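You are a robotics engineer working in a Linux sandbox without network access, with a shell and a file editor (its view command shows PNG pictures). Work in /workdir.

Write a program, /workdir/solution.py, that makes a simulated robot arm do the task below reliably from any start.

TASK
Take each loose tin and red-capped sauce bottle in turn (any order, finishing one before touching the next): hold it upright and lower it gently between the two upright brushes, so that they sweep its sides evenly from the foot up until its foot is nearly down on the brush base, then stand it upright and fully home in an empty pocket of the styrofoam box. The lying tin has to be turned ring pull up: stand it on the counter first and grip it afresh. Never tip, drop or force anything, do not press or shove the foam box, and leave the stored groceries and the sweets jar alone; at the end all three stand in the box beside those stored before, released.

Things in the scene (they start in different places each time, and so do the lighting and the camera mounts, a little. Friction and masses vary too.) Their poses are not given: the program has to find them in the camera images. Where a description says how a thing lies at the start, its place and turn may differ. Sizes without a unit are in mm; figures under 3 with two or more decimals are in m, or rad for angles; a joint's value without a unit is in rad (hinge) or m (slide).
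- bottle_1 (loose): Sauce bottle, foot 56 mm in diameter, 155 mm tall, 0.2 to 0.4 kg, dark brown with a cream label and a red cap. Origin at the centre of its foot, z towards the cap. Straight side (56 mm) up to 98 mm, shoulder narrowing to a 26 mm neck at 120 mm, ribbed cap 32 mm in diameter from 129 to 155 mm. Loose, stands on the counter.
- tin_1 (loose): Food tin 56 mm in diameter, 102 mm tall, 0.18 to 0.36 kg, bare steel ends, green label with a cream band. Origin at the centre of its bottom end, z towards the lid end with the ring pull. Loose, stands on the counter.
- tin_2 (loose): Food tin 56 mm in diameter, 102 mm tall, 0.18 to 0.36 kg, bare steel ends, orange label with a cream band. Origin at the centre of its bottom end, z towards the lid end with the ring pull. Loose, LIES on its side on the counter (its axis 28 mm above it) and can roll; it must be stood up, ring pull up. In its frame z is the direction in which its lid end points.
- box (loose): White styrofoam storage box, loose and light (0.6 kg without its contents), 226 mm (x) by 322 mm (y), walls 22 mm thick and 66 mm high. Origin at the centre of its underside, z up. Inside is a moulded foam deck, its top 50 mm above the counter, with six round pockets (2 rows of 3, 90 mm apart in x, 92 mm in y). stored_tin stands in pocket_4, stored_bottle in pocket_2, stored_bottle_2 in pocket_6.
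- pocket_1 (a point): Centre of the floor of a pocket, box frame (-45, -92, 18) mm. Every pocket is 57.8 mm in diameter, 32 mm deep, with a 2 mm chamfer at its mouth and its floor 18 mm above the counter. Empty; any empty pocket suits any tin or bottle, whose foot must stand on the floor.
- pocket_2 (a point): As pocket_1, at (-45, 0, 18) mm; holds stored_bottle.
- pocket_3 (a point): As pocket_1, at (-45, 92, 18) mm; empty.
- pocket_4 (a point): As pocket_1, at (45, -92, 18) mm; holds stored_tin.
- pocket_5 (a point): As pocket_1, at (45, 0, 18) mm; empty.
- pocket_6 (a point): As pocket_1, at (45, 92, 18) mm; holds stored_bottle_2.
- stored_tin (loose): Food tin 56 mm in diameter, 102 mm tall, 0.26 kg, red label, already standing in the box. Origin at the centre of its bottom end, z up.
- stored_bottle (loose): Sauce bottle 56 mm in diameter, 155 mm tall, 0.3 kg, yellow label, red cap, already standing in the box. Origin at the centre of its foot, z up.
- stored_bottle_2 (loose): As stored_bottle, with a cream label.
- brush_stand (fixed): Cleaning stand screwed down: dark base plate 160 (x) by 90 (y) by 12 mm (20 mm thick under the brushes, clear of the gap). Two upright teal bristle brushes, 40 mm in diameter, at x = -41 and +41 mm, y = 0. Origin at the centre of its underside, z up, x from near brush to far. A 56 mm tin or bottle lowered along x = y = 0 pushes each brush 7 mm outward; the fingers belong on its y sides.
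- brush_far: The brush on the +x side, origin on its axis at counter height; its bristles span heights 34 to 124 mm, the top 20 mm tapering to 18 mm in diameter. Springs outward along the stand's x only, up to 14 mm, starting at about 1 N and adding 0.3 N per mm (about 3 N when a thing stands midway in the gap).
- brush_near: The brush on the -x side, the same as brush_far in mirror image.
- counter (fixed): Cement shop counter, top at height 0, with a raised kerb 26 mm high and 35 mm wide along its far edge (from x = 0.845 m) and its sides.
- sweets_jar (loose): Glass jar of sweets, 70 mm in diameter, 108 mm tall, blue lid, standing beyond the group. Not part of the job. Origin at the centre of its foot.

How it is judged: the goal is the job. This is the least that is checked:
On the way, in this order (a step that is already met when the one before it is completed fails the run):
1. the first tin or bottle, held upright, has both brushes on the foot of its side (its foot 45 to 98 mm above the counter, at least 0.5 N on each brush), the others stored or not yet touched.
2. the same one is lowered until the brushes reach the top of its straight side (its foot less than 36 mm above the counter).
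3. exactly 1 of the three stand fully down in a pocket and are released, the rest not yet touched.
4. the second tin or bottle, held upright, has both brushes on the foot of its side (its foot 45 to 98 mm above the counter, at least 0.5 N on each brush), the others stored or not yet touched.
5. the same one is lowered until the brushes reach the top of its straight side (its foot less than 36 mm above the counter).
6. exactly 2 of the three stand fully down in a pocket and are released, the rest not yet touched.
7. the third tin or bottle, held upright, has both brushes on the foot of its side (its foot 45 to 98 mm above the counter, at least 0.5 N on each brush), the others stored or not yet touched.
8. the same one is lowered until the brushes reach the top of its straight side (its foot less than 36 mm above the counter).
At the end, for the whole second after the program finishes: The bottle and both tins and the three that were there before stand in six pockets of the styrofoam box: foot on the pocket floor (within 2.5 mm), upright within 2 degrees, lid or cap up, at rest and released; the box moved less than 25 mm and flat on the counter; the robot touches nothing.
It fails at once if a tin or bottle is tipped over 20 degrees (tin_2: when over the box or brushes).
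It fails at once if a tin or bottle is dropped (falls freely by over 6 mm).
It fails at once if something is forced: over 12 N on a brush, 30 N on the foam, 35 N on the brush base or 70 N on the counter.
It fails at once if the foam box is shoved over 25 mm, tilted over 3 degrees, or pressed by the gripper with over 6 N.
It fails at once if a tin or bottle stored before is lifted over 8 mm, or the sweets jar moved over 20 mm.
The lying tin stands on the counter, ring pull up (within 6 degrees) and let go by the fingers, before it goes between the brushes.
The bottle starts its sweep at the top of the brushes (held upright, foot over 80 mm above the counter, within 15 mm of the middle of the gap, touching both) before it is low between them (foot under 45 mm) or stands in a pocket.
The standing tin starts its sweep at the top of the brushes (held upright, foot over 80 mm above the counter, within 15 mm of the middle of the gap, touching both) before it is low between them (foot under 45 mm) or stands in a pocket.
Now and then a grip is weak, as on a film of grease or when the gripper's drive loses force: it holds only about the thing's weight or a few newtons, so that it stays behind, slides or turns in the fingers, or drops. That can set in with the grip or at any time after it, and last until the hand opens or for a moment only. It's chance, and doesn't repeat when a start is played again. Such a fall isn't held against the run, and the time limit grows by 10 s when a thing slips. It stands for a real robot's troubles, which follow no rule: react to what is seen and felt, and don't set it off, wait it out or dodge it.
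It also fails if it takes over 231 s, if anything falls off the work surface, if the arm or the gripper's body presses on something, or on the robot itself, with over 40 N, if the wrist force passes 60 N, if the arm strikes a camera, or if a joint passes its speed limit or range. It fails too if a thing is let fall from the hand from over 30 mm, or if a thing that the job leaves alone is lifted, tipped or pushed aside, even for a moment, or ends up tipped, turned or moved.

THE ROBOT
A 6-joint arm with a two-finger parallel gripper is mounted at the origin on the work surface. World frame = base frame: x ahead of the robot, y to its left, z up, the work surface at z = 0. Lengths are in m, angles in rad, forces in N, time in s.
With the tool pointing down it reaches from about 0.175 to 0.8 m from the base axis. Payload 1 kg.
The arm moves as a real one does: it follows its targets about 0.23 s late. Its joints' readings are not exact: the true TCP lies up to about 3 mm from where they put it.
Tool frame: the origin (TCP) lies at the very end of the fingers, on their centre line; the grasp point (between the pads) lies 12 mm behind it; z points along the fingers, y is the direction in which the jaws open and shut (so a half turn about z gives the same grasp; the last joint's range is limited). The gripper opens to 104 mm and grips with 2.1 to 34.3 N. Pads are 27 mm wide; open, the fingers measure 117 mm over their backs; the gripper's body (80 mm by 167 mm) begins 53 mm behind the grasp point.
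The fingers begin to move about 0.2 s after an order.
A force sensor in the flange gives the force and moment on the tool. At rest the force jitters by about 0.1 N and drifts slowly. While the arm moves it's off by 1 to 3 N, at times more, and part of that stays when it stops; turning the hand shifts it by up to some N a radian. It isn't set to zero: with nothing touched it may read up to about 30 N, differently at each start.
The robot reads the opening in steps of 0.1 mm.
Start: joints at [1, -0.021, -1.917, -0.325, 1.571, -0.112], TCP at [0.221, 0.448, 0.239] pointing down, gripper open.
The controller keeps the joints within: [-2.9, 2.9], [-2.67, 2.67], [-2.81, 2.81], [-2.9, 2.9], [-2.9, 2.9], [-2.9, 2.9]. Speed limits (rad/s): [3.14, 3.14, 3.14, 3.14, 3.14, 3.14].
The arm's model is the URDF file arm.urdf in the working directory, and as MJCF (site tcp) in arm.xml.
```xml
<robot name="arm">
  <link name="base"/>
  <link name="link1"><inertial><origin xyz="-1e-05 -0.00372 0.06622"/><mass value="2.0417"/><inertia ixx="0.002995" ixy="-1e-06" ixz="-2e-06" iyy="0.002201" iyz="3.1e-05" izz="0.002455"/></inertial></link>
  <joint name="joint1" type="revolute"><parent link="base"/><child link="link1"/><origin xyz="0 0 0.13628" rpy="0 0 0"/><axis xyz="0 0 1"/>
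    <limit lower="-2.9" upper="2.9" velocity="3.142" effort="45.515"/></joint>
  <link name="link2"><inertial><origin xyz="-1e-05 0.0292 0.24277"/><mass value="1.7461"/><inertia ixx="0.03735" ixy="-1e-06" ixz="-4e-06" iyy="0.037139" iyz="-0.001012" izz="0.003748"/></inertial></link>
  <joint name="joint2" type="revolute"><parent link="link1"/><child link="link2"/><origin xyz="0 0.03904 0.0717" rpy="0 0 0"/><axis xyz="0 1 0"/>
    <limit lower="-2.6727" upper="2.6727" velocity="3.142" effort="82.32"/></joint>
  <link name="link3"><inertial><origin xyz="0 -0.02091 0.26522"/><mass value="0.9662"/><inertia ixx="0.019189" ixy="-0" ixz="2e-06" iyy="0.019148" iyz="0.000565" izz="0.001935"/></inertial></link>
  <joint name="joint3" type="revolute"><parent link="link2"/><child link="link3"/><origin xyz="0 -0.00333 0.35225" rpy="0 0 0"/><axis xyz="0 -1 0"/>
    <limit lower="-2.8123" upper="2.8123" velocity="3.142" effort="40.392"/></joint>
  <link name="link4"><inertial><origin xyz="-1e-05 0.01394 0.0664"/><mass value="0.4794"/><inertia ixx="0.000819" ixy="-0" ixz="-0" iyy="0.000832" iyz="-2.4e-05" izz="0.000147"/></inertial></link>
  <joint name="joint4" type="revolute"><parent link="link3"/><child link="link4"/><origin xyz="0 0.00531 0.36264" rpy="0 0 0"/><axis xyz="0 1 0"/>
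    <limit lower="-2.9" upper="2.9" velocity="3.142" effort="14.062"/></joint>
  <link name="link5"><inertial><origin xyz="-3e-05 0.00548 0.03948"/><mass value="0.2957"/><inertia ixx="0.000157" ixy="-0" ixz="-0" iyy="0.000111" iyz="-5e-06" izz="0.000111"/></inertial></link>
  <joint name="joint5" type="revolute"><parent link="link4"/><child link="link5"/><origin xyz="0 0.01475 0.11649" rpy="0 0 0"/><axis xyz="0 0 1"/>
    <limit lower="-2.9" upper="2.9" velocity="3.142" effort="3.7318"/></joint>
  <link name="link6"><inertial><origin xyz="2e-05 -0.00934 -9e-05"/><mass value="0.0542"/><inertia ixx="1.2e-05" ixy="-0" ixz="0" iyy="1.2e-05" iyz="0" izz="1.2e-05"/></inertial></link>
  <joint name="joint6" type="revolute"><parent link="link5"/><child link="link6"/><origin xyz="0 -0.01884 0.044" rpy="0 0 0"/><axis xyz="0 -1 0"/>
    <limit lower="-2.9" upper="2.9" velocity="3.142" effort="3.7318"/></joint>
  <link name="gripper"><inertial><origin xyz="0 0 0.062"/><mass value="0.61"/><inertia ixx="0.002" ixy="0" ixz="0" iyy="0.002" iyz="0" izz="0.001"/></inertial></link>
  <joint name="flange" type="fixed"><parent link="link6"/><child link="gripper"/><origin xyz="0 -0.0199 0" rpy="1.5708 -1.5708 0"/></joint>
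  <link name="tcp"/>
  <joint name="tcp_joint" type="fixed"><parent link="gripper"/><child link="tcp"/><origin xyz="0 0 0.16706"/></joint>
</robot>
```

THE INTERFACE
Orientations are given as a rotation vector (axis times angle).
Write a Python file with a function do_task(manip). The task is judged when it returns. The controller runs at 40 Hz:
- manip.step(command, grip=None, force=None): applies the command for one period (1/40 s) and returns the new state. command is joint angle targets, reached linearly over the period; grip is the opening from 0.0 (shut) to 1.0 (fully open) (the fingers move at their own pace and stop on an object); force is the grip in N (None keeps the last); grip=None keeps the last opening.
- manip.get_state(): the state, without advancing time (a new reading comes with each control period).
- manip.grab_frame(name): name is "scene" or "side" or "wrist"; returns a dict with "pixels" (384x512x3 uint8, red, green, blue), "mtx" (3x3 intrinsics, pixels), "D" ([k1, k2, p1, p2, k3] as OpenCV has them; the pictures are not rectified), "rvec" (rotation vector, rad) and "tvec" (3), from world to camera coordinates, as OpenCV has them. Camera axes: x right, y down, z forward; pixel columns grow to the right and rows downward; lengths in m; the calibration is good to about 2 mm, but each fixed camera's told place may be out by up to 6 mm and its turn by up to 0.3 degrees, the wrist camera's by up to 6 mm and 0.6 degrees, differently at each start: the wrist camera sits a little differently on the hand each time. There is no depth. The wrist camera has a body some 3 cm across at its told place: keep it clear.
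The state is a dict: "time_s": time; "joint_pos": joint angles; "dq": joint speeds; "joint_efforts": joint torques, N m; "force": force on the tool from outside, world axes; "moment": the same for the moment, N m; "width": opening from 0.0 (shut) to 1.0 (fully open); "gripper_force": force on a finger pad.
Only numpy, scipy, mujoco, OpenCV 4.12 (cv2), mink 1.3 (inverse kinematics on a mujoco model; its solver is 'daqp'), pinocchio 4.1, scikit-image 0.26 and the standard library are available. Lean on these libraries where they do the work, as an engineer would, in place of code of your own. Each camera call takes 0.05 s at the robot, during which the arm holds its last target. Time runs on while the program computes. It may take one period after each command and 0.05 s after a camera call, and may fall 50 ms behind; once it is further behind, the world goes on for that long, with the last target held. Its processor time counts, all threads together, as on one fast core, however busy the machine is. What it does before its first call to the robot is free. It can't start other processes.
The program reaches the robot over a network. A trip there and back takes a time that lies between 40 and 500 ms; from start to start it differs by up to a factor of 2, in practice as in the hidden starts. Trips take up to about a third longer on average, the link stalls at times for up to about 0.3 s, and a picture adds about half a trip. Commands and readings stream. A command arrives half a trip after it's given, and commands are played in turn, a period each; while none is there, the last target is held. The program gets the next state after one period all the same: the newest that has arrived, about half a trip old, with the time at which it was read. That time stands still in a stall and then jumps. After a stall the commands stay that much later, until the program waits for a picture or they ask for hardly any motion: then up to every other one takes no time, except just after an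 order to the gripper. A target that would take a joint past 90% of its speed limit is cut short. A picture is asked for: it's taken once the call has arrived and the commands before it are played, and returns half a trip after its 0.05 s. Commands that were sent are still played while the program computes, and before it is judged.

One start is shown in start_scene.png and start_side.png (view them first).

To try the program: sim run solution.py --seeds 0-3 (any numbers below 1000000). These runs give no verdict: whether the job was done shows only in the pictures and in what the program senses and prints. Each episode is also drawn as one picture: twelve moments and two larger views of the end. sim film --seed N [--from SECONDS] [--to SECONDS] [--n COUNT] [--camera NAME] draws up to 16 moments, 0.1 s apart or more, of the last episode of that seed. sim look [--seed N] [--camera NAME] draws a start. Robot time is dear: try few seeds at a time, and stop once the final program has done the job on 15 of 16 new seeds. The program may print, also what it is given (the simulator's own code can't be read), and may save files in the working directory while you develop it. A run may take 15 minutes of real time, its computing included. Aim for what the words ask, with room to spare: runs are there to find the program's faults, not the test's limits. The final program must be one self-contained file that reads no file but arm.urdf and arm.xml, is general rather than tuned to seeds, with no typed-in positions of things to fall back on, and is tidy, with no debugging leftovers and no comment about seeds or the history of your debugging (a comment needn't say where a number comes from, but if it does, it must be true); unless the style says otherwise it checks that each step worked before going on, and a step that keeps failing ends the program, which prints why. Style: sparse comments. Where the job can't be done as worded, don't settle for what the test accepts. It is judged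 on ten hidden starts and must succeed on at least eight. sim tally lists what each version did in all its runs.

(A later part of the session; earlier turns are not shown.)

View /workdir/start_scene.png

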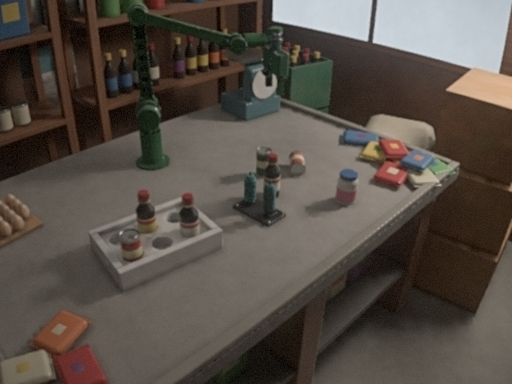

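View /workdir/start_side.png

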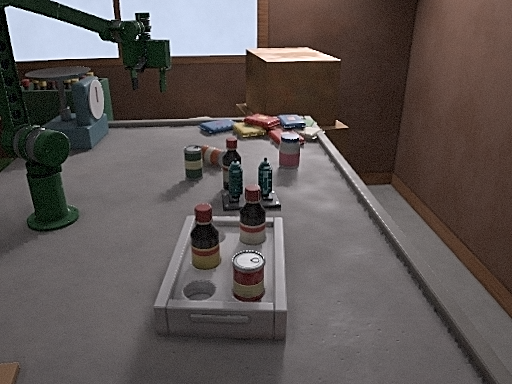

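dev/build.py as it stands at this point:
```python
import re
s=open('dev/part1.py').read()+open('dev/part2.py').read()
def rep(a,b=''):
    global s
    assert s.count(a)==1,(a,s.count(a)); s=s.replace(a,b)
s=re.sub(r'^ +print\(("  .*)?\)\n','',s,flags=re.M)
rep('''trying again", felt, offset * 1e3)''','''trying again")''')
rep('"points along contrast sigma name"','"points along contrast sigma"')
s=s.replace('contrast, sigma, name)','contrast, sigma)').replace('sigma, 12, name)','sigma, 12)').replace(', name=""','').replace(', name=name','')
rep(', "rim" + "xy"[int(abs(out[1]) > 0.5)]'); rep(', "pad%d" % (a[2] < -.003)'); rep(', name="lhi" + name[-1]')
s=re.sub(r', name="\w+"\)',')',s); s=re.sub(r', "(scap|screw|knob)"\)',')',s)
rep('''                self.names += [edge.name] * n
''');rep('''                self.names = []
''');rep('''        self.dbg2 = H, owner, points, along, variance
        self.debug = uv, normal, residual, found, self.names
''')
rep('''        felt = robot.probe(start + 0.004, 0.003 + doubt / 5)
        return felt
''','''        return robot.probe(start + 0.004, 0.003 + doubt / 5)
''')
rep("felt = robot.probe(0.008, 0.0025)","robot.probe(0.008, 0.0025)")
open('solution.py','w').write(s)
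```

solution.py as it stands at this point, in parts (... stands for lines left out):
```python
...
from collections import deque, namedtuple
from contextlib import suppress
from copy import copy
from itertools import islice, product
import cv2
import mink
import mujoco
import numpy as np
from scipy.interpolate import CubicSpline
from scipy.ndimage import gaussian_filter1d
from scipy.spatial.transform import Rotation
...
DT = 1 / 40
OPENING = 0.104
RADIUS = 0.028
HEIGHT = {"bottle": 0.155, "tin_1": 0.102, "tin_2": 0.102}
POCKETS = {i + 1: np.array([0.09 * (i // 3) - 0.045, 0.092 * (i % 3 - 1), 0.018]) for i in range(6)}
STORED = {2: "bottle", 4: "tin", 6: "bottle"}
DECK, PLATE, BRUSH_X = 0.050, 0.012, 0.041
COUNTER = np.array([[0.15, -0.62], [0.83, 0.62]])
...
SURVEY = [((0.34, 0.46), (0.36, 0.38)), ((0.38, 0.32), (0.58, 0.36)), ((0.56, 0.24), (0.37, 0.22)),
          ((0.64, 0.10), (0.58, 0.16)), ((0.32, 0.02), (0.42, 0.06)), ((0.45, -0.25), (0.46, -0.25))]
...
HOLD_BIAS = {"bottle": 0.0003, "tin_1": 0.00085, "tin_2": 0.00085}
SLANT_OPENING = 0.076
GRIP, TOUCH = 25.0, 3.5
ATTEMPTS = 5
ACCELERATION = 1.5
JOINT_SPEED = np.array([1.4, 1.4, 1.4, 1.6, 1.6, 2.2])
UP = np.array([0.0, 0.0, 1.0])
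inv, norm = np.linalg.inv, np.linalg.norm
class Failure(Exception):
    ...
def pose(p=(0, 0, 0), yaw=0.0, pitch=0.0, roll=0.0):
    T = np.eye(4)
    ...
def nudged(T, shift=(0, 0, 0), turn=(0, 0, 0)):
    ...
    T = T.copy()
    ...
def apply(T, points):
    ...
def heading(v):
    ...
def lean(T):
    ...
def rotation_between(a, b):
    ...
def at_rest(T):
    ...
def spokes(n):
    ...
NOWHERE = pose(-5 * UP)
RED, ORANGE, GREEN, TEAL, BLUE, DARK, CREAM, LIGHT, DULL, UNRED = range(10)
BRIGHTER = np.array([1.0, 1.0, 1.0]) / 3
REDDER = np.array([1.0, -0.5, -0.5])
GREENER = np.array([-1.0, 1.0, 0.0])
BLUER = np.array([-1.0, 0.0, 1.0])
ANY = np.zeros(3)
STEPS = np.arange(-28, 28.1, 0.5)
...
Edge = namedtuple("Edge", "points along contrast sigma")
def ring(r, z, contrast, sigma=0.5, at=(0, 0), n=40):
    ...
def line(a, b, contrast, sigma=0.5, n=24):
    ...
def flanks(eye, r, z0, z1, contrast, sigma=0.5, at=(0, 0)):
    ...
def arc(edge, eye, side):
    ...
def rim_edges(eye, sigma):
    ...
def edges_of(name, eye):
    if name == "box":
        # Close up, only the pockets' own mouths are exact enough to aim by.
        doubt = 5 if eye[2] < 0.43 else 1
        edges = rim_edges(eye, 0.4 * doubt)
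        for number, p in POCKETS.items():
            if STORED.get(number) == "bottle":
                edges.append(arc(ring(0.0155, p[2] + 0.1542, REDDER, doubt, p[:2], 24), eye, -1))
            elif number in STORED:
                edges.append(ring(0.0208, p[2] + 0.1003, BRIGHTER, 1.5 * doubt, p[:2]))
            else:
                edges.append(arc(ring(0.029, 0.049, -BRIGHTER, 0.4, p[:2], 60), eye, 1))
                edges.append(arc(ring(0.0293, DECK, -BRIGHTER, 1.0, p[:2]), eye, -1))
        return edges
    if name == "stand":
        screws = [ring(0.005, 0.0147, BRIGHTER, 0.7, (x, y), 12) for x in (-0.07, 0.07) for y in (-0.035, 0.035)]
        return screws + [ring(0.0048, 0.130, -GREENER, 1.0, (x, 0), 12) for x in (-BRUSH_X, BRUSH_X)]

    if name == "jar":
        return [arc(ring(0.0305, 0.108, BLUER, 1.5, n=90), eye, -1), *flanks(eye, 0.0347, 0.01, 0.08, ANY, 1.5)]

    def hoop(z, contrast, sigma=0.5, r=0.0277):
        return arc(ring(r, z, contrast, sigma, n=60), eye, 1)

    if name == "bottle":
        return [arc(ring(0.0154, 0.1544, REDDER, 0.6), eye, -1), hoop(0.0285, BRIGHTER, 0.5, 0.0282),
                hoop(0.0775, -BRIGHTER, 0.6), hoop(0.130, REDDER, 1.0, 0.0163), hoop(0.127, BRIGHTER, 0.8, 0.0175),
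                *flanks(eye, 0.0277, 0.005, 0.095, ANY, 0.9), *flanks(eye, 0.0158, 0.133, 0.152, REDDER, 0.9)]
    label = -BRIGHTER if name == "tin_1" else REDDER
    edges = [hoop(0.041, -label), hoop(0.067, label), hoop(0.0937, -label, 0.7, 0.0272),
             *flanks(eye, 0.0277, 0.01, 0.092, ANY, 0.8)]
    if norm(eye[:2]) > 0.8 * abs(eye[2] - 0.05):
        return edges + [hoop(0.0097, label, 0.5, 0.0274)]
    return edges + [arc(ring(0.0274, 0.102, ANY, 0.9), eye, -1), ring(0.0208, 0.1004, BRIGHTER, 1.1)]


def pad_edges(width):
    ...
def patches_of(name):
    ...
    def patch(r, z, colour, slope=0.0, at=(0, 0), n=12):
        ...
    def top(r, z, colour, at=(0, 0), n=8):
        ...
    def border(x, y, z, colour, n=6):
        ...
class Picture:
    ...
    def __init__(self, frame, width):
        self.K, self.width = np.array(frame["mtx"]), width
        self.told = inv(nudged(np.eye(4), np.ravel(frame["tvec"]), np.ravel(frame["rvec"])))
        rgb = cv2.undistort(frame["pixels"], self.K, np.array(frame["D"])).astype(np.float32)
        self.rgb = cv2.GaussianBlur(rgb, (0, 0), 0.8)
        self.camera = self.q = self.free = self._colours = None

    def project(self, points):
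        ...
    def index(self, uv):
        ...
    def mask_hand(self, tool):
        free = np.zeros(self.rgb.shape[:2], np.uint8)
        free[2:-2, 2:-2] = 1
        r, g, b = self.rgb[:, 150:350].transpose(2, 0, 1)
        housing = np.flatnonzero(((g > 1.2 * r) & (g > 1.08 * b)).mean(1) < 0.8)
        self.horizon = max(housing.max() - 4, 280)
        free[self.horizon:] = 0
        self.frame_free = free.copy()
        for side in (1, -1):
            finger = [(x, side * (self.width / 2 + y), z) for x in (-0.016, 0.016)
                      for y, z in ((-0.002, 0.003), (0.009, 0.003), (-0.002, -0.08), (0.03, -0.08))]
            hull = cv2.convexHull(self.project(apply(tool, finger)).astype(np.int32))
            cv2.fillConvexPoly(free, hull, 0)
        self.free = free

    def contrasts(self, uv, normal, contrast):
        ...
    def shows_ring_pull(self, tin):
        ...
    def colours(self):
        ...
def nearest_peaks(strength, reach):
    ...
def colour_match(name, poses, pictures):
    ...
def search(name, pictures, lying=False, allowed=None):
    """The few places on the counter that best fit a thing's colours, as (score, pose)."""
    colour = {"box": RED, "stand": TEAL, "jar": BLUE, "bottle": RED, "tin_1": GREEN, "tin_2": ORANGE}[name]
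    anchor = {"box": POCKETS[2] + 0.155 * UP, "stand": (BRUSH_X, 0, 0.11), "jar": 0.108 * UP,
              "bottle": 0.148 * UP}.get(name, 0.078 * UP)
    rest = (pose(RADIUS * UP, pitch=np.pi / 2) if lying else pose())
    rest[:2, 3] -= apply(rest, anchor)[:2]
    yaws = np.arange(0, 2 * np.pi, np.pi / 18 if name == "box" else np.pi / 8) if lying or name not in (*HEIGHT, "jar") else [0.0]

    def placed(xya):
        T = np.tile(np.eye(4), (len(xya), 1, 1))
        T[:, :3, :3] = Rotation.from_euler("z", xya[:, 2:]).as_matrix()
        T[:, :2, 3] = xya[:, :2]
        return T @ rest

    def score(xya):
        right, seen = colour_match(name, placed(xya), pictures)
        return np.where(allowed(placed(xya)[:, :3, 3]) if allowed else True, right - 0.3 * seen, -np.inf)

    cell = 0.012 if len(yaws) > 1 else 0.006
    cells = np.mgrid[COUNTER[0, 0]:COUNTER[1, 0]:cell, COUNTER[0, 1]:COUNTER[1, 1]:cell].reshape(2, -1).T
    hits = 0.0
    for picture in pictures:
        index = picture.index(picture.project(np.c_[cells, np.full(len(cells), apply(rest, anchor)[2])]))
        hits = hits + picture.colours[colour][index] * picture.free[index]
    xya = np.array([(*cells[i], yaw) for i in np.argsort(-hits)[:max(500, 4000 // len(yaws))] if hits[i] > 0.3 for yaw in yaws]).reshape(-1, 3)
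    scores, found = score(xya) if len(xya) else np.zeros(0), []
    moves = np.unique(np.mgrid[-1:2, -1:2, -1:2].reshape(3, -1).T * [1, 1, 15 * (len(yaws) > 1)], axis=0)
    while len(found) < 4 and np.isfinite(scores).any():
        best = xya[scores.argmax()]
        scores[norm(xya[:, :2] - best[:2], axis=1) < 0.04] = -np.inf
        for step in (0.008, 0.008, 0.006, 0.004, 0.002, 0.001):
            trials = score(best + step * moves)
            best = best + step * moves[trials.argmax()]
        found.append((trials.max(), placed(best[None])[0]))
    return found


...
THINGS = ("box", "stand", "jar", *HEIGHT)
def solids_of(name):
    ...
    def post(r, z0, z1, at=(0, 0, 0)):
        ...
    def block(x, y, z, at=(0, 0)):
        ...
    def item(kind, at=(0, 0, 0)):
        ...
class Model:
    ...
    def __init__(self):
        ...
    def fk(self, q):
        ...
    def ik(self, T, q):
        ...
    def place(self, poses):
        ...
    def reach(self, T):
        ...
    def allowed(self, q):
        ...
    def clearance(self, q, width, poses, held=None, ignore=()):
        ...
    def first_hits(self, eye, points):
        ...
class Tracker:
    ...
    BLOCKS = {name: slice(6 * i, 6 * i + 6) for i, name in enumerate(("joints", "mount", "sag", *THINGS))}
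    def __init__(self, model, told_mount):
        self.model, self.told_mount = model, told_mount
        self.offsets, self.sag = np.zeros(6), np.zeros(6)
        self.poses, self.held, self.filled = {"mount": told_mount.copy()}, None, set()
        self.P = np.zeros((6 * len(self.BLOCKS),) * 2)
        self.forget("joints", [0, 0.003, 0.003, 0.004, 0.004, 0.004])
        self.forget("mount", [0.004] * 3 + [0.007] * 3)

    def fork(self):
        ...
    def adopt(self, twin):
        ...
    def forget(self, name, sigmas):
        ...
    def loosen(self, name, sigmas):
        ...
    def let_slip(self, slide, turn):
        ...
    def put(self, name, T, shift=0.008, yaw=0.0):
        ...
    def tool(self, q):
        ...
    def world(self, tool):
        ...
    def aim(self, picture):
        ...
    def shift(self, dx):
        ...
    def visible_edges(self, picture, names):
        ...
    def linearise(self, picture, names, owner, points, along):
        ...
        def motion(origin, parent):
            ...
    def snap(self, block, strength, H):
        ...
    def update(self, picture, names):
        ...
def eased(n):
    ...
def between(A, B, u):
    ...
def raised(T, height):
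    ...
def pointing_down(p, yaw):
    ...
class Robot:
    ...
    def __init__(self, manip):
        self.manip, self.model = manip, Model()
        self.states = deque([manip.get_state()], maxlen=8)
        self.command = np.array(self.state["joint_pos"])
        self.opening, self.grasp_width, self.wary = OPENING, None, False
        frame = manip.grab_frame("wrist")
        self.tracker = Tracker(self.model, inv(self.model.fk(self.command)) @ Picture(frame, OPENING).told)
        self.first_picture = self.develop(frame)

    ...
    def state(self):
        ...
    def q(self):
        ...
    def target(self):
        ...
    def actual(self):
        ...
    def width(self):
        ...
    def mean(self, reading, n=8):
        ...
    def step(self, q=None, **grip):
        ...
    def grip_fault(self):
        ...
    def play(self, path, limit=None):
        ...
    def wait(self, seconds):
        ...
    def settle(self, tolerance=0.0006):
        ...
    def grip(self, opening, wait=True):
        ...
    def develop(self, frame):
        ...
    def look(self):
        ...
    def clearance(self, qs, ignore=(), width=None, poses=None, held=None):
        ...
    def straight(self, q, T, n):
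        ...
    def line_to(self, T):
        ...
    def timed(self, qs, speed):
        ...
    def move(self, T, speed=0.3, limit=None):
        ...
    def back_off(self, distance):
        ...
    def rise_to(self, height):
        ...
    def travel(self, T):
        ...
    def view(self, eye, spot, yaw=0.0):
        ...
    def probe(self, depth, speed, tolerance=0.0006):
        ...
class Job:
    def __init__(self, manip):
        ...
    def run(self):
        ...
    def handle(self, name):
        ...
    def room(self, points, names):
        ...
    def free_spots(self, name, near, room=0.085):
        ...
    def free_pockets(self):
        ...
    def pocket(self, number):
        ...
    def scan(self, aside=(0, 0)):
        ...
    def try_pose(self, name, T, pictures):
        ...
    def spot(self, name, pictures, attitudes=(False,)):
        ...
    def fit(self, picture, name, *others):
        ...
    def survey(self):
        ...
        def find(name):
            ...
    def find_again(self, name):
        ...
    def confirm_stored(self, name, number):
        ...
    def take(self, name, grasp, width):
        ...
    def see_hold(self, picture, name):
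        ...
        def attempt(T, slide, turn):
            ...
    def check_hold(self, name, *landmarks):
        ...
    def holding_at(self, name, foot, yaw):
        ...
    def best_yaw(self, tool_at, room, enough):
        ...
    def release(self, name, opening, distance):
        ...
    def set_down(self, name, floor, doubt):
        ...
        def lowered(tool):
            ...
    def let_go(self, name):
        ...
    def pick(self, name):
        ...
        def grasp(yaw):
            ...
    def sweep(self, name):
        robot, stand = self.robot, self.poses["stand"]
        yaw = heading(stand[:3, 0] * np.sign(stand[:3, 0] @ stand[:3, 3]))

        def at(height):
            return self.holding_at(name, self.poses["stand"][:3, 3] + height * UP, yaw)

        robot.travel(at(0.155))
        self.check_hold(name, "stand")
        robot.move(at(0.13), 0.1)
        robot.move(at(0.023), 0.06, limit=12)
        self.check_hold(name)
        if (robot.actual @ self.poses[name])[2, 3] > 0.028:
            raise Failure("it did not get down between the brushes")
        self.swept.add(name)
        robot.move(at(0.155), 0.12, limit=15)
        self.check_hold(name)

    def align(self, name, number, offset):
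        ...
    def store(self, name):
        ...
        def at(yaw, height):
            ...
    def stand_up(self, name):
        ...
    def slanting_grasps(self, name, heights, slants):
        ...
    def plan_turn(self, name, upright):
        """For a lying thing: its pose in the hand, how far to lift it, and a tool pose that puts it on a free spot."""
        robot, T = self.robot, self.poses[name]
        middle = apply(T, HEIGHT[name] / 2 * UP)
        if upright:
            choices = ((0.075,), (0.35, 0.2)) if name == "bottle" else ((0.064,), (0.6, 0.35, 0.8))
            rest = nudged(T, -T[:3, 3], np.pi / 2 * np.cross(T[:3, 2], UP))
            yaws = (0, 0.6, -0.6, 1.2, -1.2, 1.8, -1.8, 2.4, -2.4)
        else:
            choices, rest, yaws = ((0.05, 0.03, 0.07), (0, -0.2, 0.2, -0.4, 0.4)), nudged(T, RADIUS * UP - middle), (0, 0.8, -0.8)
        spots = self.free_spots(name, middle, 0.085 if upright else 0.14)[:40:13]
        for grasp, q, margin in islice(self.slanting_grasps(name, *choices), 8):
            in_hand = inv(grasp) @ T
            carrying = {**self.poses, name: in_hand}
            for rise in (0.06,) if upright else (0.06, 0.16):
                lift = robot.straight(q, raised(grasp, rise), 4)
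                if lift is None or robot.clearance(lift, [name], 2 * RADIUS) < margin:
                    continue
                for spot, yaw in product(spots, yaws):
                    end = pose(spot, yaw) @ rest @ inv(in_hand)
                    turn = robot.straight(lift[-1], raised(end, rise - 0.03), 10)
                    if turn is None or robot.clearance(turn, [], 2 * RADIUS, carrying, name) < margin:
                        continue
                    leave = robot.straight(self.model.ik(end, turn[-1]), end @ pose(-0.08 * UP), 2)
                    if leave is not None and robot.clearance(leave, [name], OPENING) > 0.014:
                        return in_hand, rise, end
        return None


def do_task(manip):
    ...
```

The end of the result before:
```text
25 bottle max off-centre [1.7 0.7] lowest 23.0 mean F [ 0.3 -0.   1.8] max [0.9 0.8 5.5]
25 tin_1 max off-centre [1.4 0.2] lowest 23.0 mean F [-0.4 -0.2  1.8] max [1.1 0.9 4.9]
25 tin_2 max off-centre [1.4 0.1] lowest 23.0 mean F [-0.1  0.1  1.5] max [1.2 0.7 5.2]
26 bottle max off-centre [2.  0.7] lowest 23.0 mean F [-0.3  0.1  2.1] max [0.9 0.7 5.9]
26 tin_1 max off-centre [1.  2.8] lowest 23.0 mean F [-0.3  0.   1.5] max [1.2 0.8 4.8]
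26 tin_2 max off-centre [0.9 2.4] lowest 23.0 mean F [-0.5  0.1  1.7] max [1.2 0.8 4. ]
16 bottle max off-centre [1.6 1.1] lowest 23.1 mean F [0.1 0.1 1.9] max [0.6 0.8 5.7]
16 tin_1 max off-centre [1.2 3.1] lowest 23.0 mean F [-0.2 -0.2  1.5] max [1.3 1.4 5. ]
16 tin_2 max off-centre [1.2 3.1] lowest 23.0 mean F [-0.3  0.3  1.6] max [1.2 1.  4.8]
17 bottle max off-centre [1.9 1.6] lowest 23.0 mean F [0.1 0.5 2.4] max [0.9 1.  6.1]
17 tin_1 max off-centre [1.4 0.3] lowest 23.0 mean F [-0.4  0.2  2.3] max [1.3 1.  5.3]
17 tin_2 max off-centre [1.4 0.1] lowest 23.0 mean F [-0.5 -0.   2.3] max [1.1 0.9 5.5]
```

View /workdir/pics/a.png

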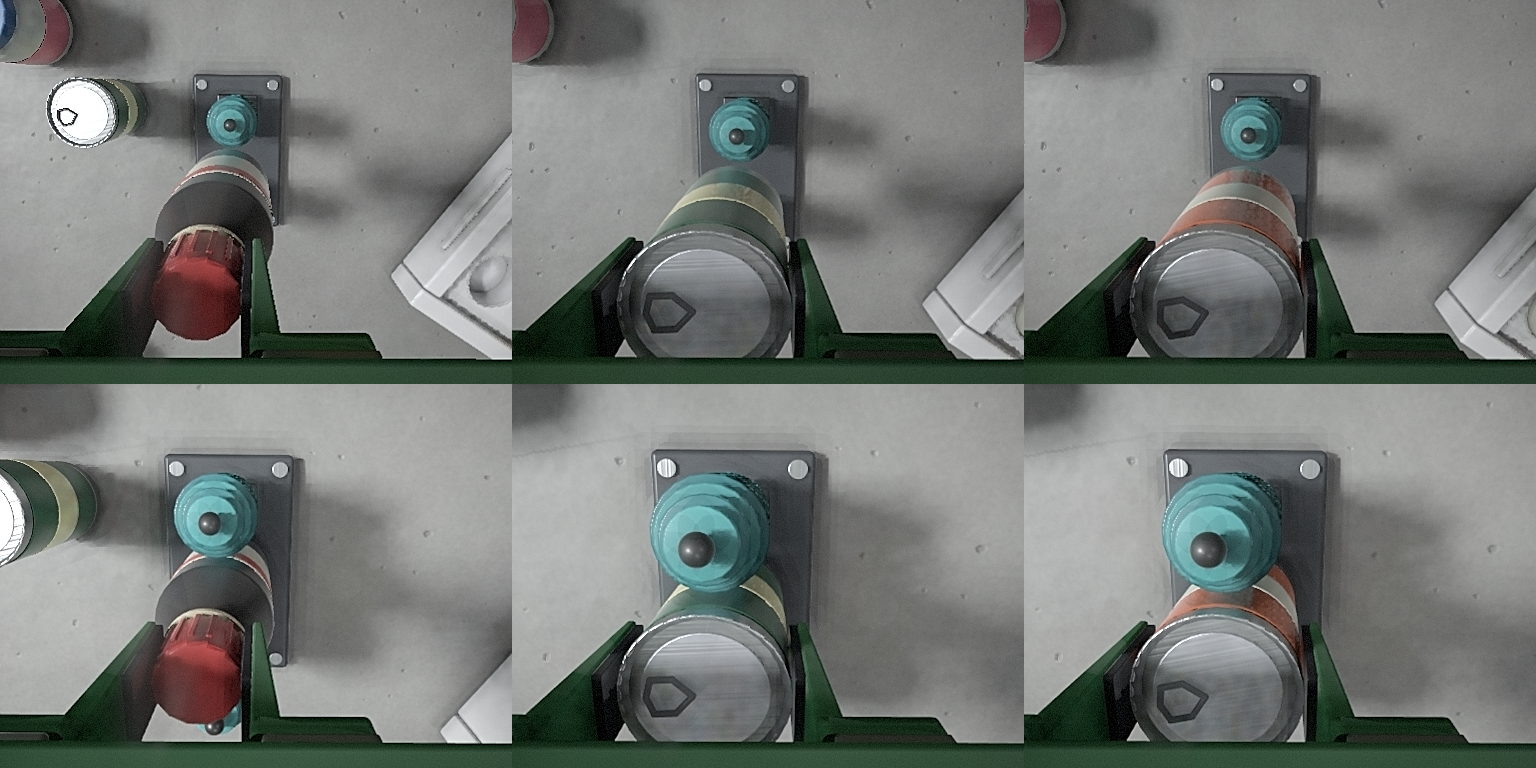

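```bash
cd /workdir; cat > dev/sw2.py <<'E'
import sys,pickle; sys.path.insert(0,'dev')
from lib import *
np.set_printoptions(precision=1,suppress=True,linewidth=250)
m=Model()
L=pickle.load(open('data/r_16.pkl','rb')); F=L['fits']; S=[c for c in L['calls'] if c[0]=='step']
f=[f for f in F if f['held'] and f['names']==['stand']][1]; St=f['poses']['stand']; print(St[:3,3]*1e3,heading(St[:3,0]))
for c in [c for c in S if f['t']<c[1]['time_s']<f['t']+7][::10]:
    print(*(apply(inv(St),(m.fk(q+f['offsets'])@f['poses']['tin_1'])[:3,3])*1e3 for q in (c[2],c[1]['joint_pos'])),(c[1]['joint_pos']-c[2])*1e3)
E
python3 dev/sw2.py; sed -n 215,870p solution.py | grep -n -E '.{126,}'
```

```text
[534.5  58.2   0. ] -0.1973982994989353
[  0.    0.1 155. ] [  0.3   0.  155. ] [-0.   0.5  0.7  0.2 -0.3 -0. ]
[  0.    0.  138.9] [  0.2   0.  154.8] [  0.  -17.4  27.5  44.1  -0.1   0.2]
[ -0.  -0. 130.] [  0.1   0.2 143.1] [  0.3 -16.   20.6  35.1  -0.    0.3]
[ -0.   -0.  129.3] [ -0.2   0.1 132.1] [ 0.3 -3.6  4.4  8.3 -0.   0.3]
[ -0.   -0.  126.4] [  0.1   0.1 129.8] [ 0.1 -4.3  5.5  9.4  0.   0.3]
[ -0.   -0.  120.1] [  0.1   0.  127. ] [ 0.  -8.8 10.8 19.3  0.   0.1]
[  0.    0.  110.6] [  0.1   0.  121.6] [ -0.  -14.9  16.8  31.6   0.   -0. ]
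[ 0.   0.  98.2] [  0.5   0.5 113.6] [  0.2 -21.5  22.   41.6   0.9   0. ]
[ 0.  0. 84.] [  0.5   3.1 103.3] [  3.7 -28.4  25.8  50.    3.4  -0. ]
[-0. -0. 69.] [-0.4  0.8 87.2] [  1.1 -30.5  22.7  53.9   0.9   0.8]
[ 0.   0.  54.8] [-0.1 -0.  72.2] [ -0.  -31.2  19.7  51.4  -0.1   0.3]
[ 0.   0.  42.4] [ 0.  -0.1 58. ] [ -0.2 -29.5  15.9  45.6  -0.1   0.1]
[-0.  -0.  32.9] [ 0.  -0.1 45.2] [ -0.1 -24.5  11.6  36.3  -0.1   0. ]
[-0.  -0.  26.6] [ 0.1 -0.1 35.2] [ -0.1 -17.4   7.4  24.7  -0.1   0. ]
[-0.  -0.  23.7] [ 0.  -0.1 28. ] [-0.1 -9.1  3.6 12.7 -0.1  0. ]
[-0. -0. 23.] [ 0.1 -0.1 24.6] [-0.1 -3.3  1.3  4.6 -0.1  0. ]
[-0. -0. 23.] [ 0.1 -0.1 23.3] [-0.2 -0.5  0.2  0.6 -0.1  0. ]
[-0. -0. 23.] [ 0.  -0.1 23. ] [-0.1 -0.1  0.   0.  -0.1 -0. ]
[-0.  -0.  23.7] [ 0.1 -0.1 23. ] [-0.1  1.4 -0.5 -2.1 -0.1 -0. ]
[-0.  -0.  31.1] [ 0.1 -0.1 23.1] [ -0.1  16.9  -6.6 -23.6  -0.1  -0. ]
[ 0.   0.  49.2] [-2.1 -0.9 25.9] [ -0.6  43.1 -22.1 -58.9  -0.5  -0. ]
[ 0.   0.  75.7] [-0.4 -2.9 41.1] [ -3.8  61.9 -37.4 -96.   -2.7   0. ]
[  0.    0.  105.2] [-0.  -0.4 65.2] [  -0.9   64.7  -50.9 -114.8    0.2    0. ]
[  0.    0.  131.1] [-0.4  2.5 93.7] [   2.4   52.6  -55.2 -107.9    4.4    0. ]
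[ -0.   -0.  148.1] [  0.2   3.  121.2] [  4.4  33.5 -44.6 -81.    2.   -0. ]
[ -0.   -0.  154.6] [ -0.2   1.9 141.6] [  2.4  14.6 -22.8 -38.3   2.3  -0. ]
[ -0.  -0. 155.] [  0.1  -0.2 151.8] [ 0.1  3.5 -5.7 -9.4 -0.9 -0. ]
[ -0.  -0. 155.] [  0.1  -0.5 154.4] [-0.4  0.6 -0.9 -1.3 -0.9 -0.1]
114:    yaws = np.arange(0, 2 * np.pi, np.pi / 18 if name == "box" else np.pi / 8) if lying or name not in (*HEIGHT, "jar") else [0.0]
132:    xya = np.array([(*cells[i], yaw) for i in np.argsort(-hits)[:max(500, 4000 // len(yaws))] if hits[i] > 0.3 for yaw in yaws]).reshape(-1, 3)
245:        gaps = norm(d.geom_xpos[moving, None] - d.geom_xpos[still], axis=2) - m.geom_rbound[moving, None] - m.geom_rbound[still]
380:                H[mine, self.BLOCKS["joints"]] = -np.einsum("njk,jk->nj", np.cross(X[mine, None] - anchors, g[mine, None]), axes)
534:            if moved and i > 8 and self.state["time_s"] - old["time_s"] > 0.1 and abs(self.state["width"] - old["width"]) < 0.003:
551:        return min(self.model.clearance(q, width, poses or self.tracker.poses, held or self.tracker.held, ignore) for q in qs)
```

```bash
cd /workdir; python3 - <<'E'
def rep(a,b):
    global s
    assert s.count(a)==1,(a,s.count(a)); s=s.replace(a,b)
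s=open('dev/part1.py').read()
rep('''    yaws = np.arange(0, 2 * np.pi, np.pi / 18 if name == "box" else np.pi / 8) if lying or name not in (*HEIGHT, "jar") else [0.0]
''','''    turns = 36 if name == "box" else 16 if lying or name == "stand" else 1
    yaws = np.arange(turns) * 2 * np.pi / turns
''')
rep("cell = 0.012 if len(yaws) > 1 else 0.006","cell = 0.012 if turns > 1 else 0.006")
rep('''    xya = np.array([(*cells[i], yaw) for i in np.argsort(-hits)[:max(500, 4000 // len(yaws))] if hits[i] > 0.3 for yaw in yaws]).reshape(-1, 3)
''','''    likeliest = np.argsort(-hits)[:max(500, 4000 // turns)]
    xya = np.array([(*cells[i], yaw) for i in likeliest if hits[i] > 0.3 for yaw in yaws]).reshape(-1, 3)
''')
rep("15 * (len(yaws) > 1)","15 * (turns > 1)")
rep('''        gaps = norm(d.geom_xpos[moving, None] - d.geom_xpos[still], axis=2) - m.geom_rbound[moving, None] - m.geom_rbound[still]
''','''        gaps = norm(d.geom_xpos[moving, None] - d.geom_xpos[still], axis=2)
        gaps -= m.geom_rbound[moving, None] + m.geom_rbound[still]
''')
rep('''                H[mine, self.BLOCKS["joints"]] = -np.einsum("njk,jk->nj", np.cross(X[mine, None] - anchors, g[mine, None]), axes)
''','''                levers = np.cross(X[mine, None] - anchors, g[mine, None])
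                H[mine, self.BLOCKS["joints"]] = -np.einsum("njk,jk->nj", levers, axes)
''')
rep('''(-BRUSH_X, BRUSH_X)]

    if name == "jar":''','''(-BRUSH_X, BRUSH_X)]
    if name == "jar":''')
rep("        self.camera = self.q = self.free = self._colours = None","        self.camera = self.q = self.free = self.frame_free = self._colours = None")
rep('''        self.horizon = max(housing.max() - 4, 280)
        free[self.horizon:] = 0
''','''        free[max(housing.max(initial=0) - 4, 280):] = 0
''')
rep("self.offsets, self.sag = np.zeros(6), np.zeros(6)","self.offsets, self.sag, self.score = np.zeros(6), np.zeros(6), 0.0")
open('dev/part1.py','w').write(s)
s=open('dev/part2.py').read()
rep('''            if moved and i > 8 and self.state["time_s"] - old["time_s"] > 0.1 and abs(self.state["width"] - old["width"]) < 0.003:
''','''            still = self.state["time_s"] - old["time_s"] > 0.1 and abs(self.state["width"] - old["width"]) < 0.003
            if moved and still and i > 8:
''')
rep('''        return min(self.model.clearance(q, width, poses or self.tracker.poses, held or self.tracker.held, ignore) for q in qs)
''','''        poses, held = poses or self.tracker.poses, held or self.tracker.held
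        return min(self.model.clearance(q, width, poses, held, ignore) for q in qs)
''')
rep('''            choices, rest, yaws = ((0.05, 0.03, 0.07), (0, -0.2, 0.2, -0.4, 0.4)), nudged(T, RADIUS * UP - middle), (0, 0.8, -0.8)
''','''            choices = (0.05, 0.03, 0.07), (0, -0.2, 0.2, -0.4, 0.4)
            rest = nudged(T, RADIUS * UP - middle)
            yaws = (0, 0.8, -0.8)
''')
rep("robot.move(at(0.023), 0.06, limit=12)","robot.move(at(0.023), 0.045, limit=12)")
rep("robot.move(at(0.155), 0.12, limit=15)","robot.move(at(0.155), 0.1, limit=15)")
rep('''        self.opening, self.grasp_width, self.wary = OPENING, None, False
''','''        self.opening, self.grasp_width = OPENING, None
        self.wary = False  # whether to stop at the first sign of a weak grip
''')
open('dev/part2.py','w').write(s)
E
python3 dev/build.py; python3 -m pyflakes solution.py; sim run solution.py --seeds 100-103
```

```text
seed 100: ran (136.67 s, 1.09 s of it while the program computed)
  peaks (forces smoothed over 0.04 s; joint_speed as a share of its limit): {'wrist_N': 8.43, 'joint_speed': 0.7}
  printed:
    All three are swept and stand in the box.
seed 101: ran (139.69 s, 1.05 s of it while the program computed)
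  peaks (forces smoothed over 0.04 s; joint_speed as a share of its limit): {'wrist_N': 7.17, 'joint_speed': 0.67}
  printed:
    All three are swept and stand in the box.
seed 102: ran (133.81 s, 1.05 s of it while the program computed)
  peaks (forces smoothed over 0.04 s; joint_speed as a share of its limit): {'wrist_N': 8.15, 'joint_speed': 0.69}
  printed:
    All three are swept and stand in the box.
seed 103: ran (133.77 s, 1.12 s of it while the program computed)
  peaks (forces smoothed over 0.04 s; joint_speed as a share of its limit): {'wrist_N': 10.61, 'joint_speed': 0.69}
  printed:
    All three are swept and stand in the box.
seed 100 drawn, picture: /workdir/pics/film_48_100.png
seed 101 drawn, picture: /workdir/pics/film_48_101.png
seed 102 drawn, picture: /workdir/pics/film_48_102.png
seed 103 drawn, picture: /workdir/pics/film_48_103.png
4 run
```

View /workdir/pics/film_48_103.png

```bash
cd /workdir; sim run solution.py --seeds 104-107
```

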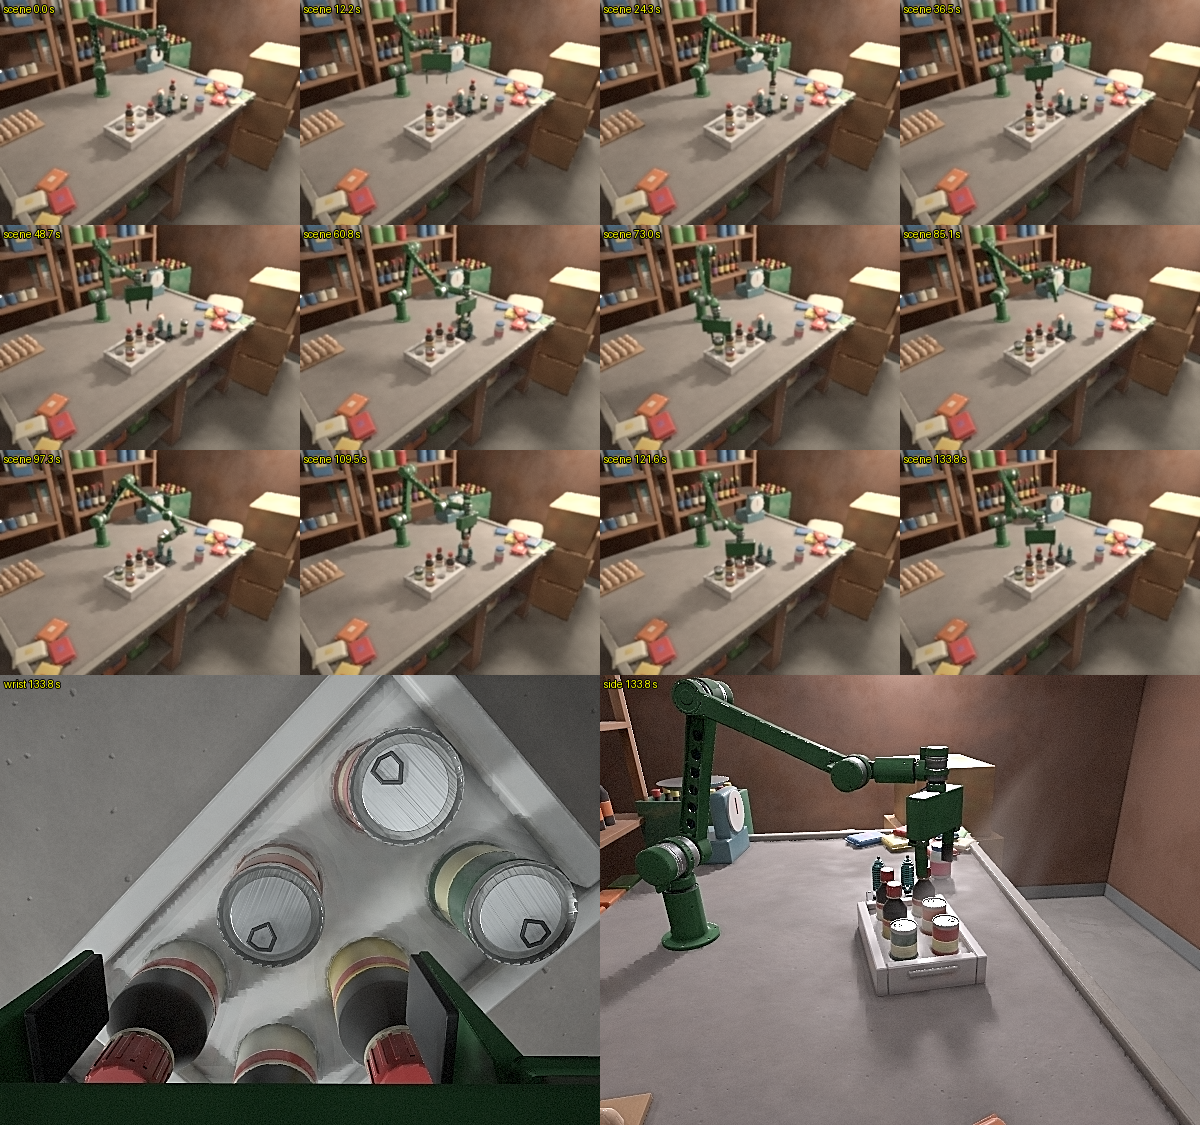

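```text
seed 104: ran (186.46 s, 1.24 s of it while the program computed)
  peaks (forces smoothed over 0.04 s; joint_speed as a share of its limit): {'wrist_N': 10.18, 'joint_speed': 0.68}
  printed:
    tin_2 at 123 s: the outline of box is not as expected
    tin_2 at 149 s: the outline of box is not as expected
    All three are swept and stand in the box.
seed 105: ran (139.02 s, 1.13 s of it while the program computed)
  peaks (forces smoothed over 0.04 s; joint_speed as a share of its limit): {'wrist_N': 7.27, 'joint_speed': 0.67}
  printed:
    All three are swept and stand in the box.
seed 106: ran (134.76 s, 1.07 s of it while the program computed)
  peaks (forces smoothed over 0.04 s; joint_speed as a share of its limit): {'wrist_N': 8.23, 'joint_speed': 0.68}
  printed:
    All three are swept and stand in the box.
seed 107: ran (162.64 s, 1.18 s of it while the program computed)
  peaks (forces smoothed over 0.04 s; joint_speed as a share of its limit): {'wrist_N': 8.12, 'joint_speed': 0.7}
  printed:
    tin_2 at 124 s: the outline of box is not as expected
    All three are swept and stand in the box.
seed 104 drawn, picture: /workdir/pics/film_52_104.png
seed 105 drawn, picture: /workdir/pics/film_52_105.png
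seed 106 drawn, picture: /workdir/pics/film_52_106.png
seed 107 drawn, picture: /workdir/pics/film_52_107.png
4 run
```

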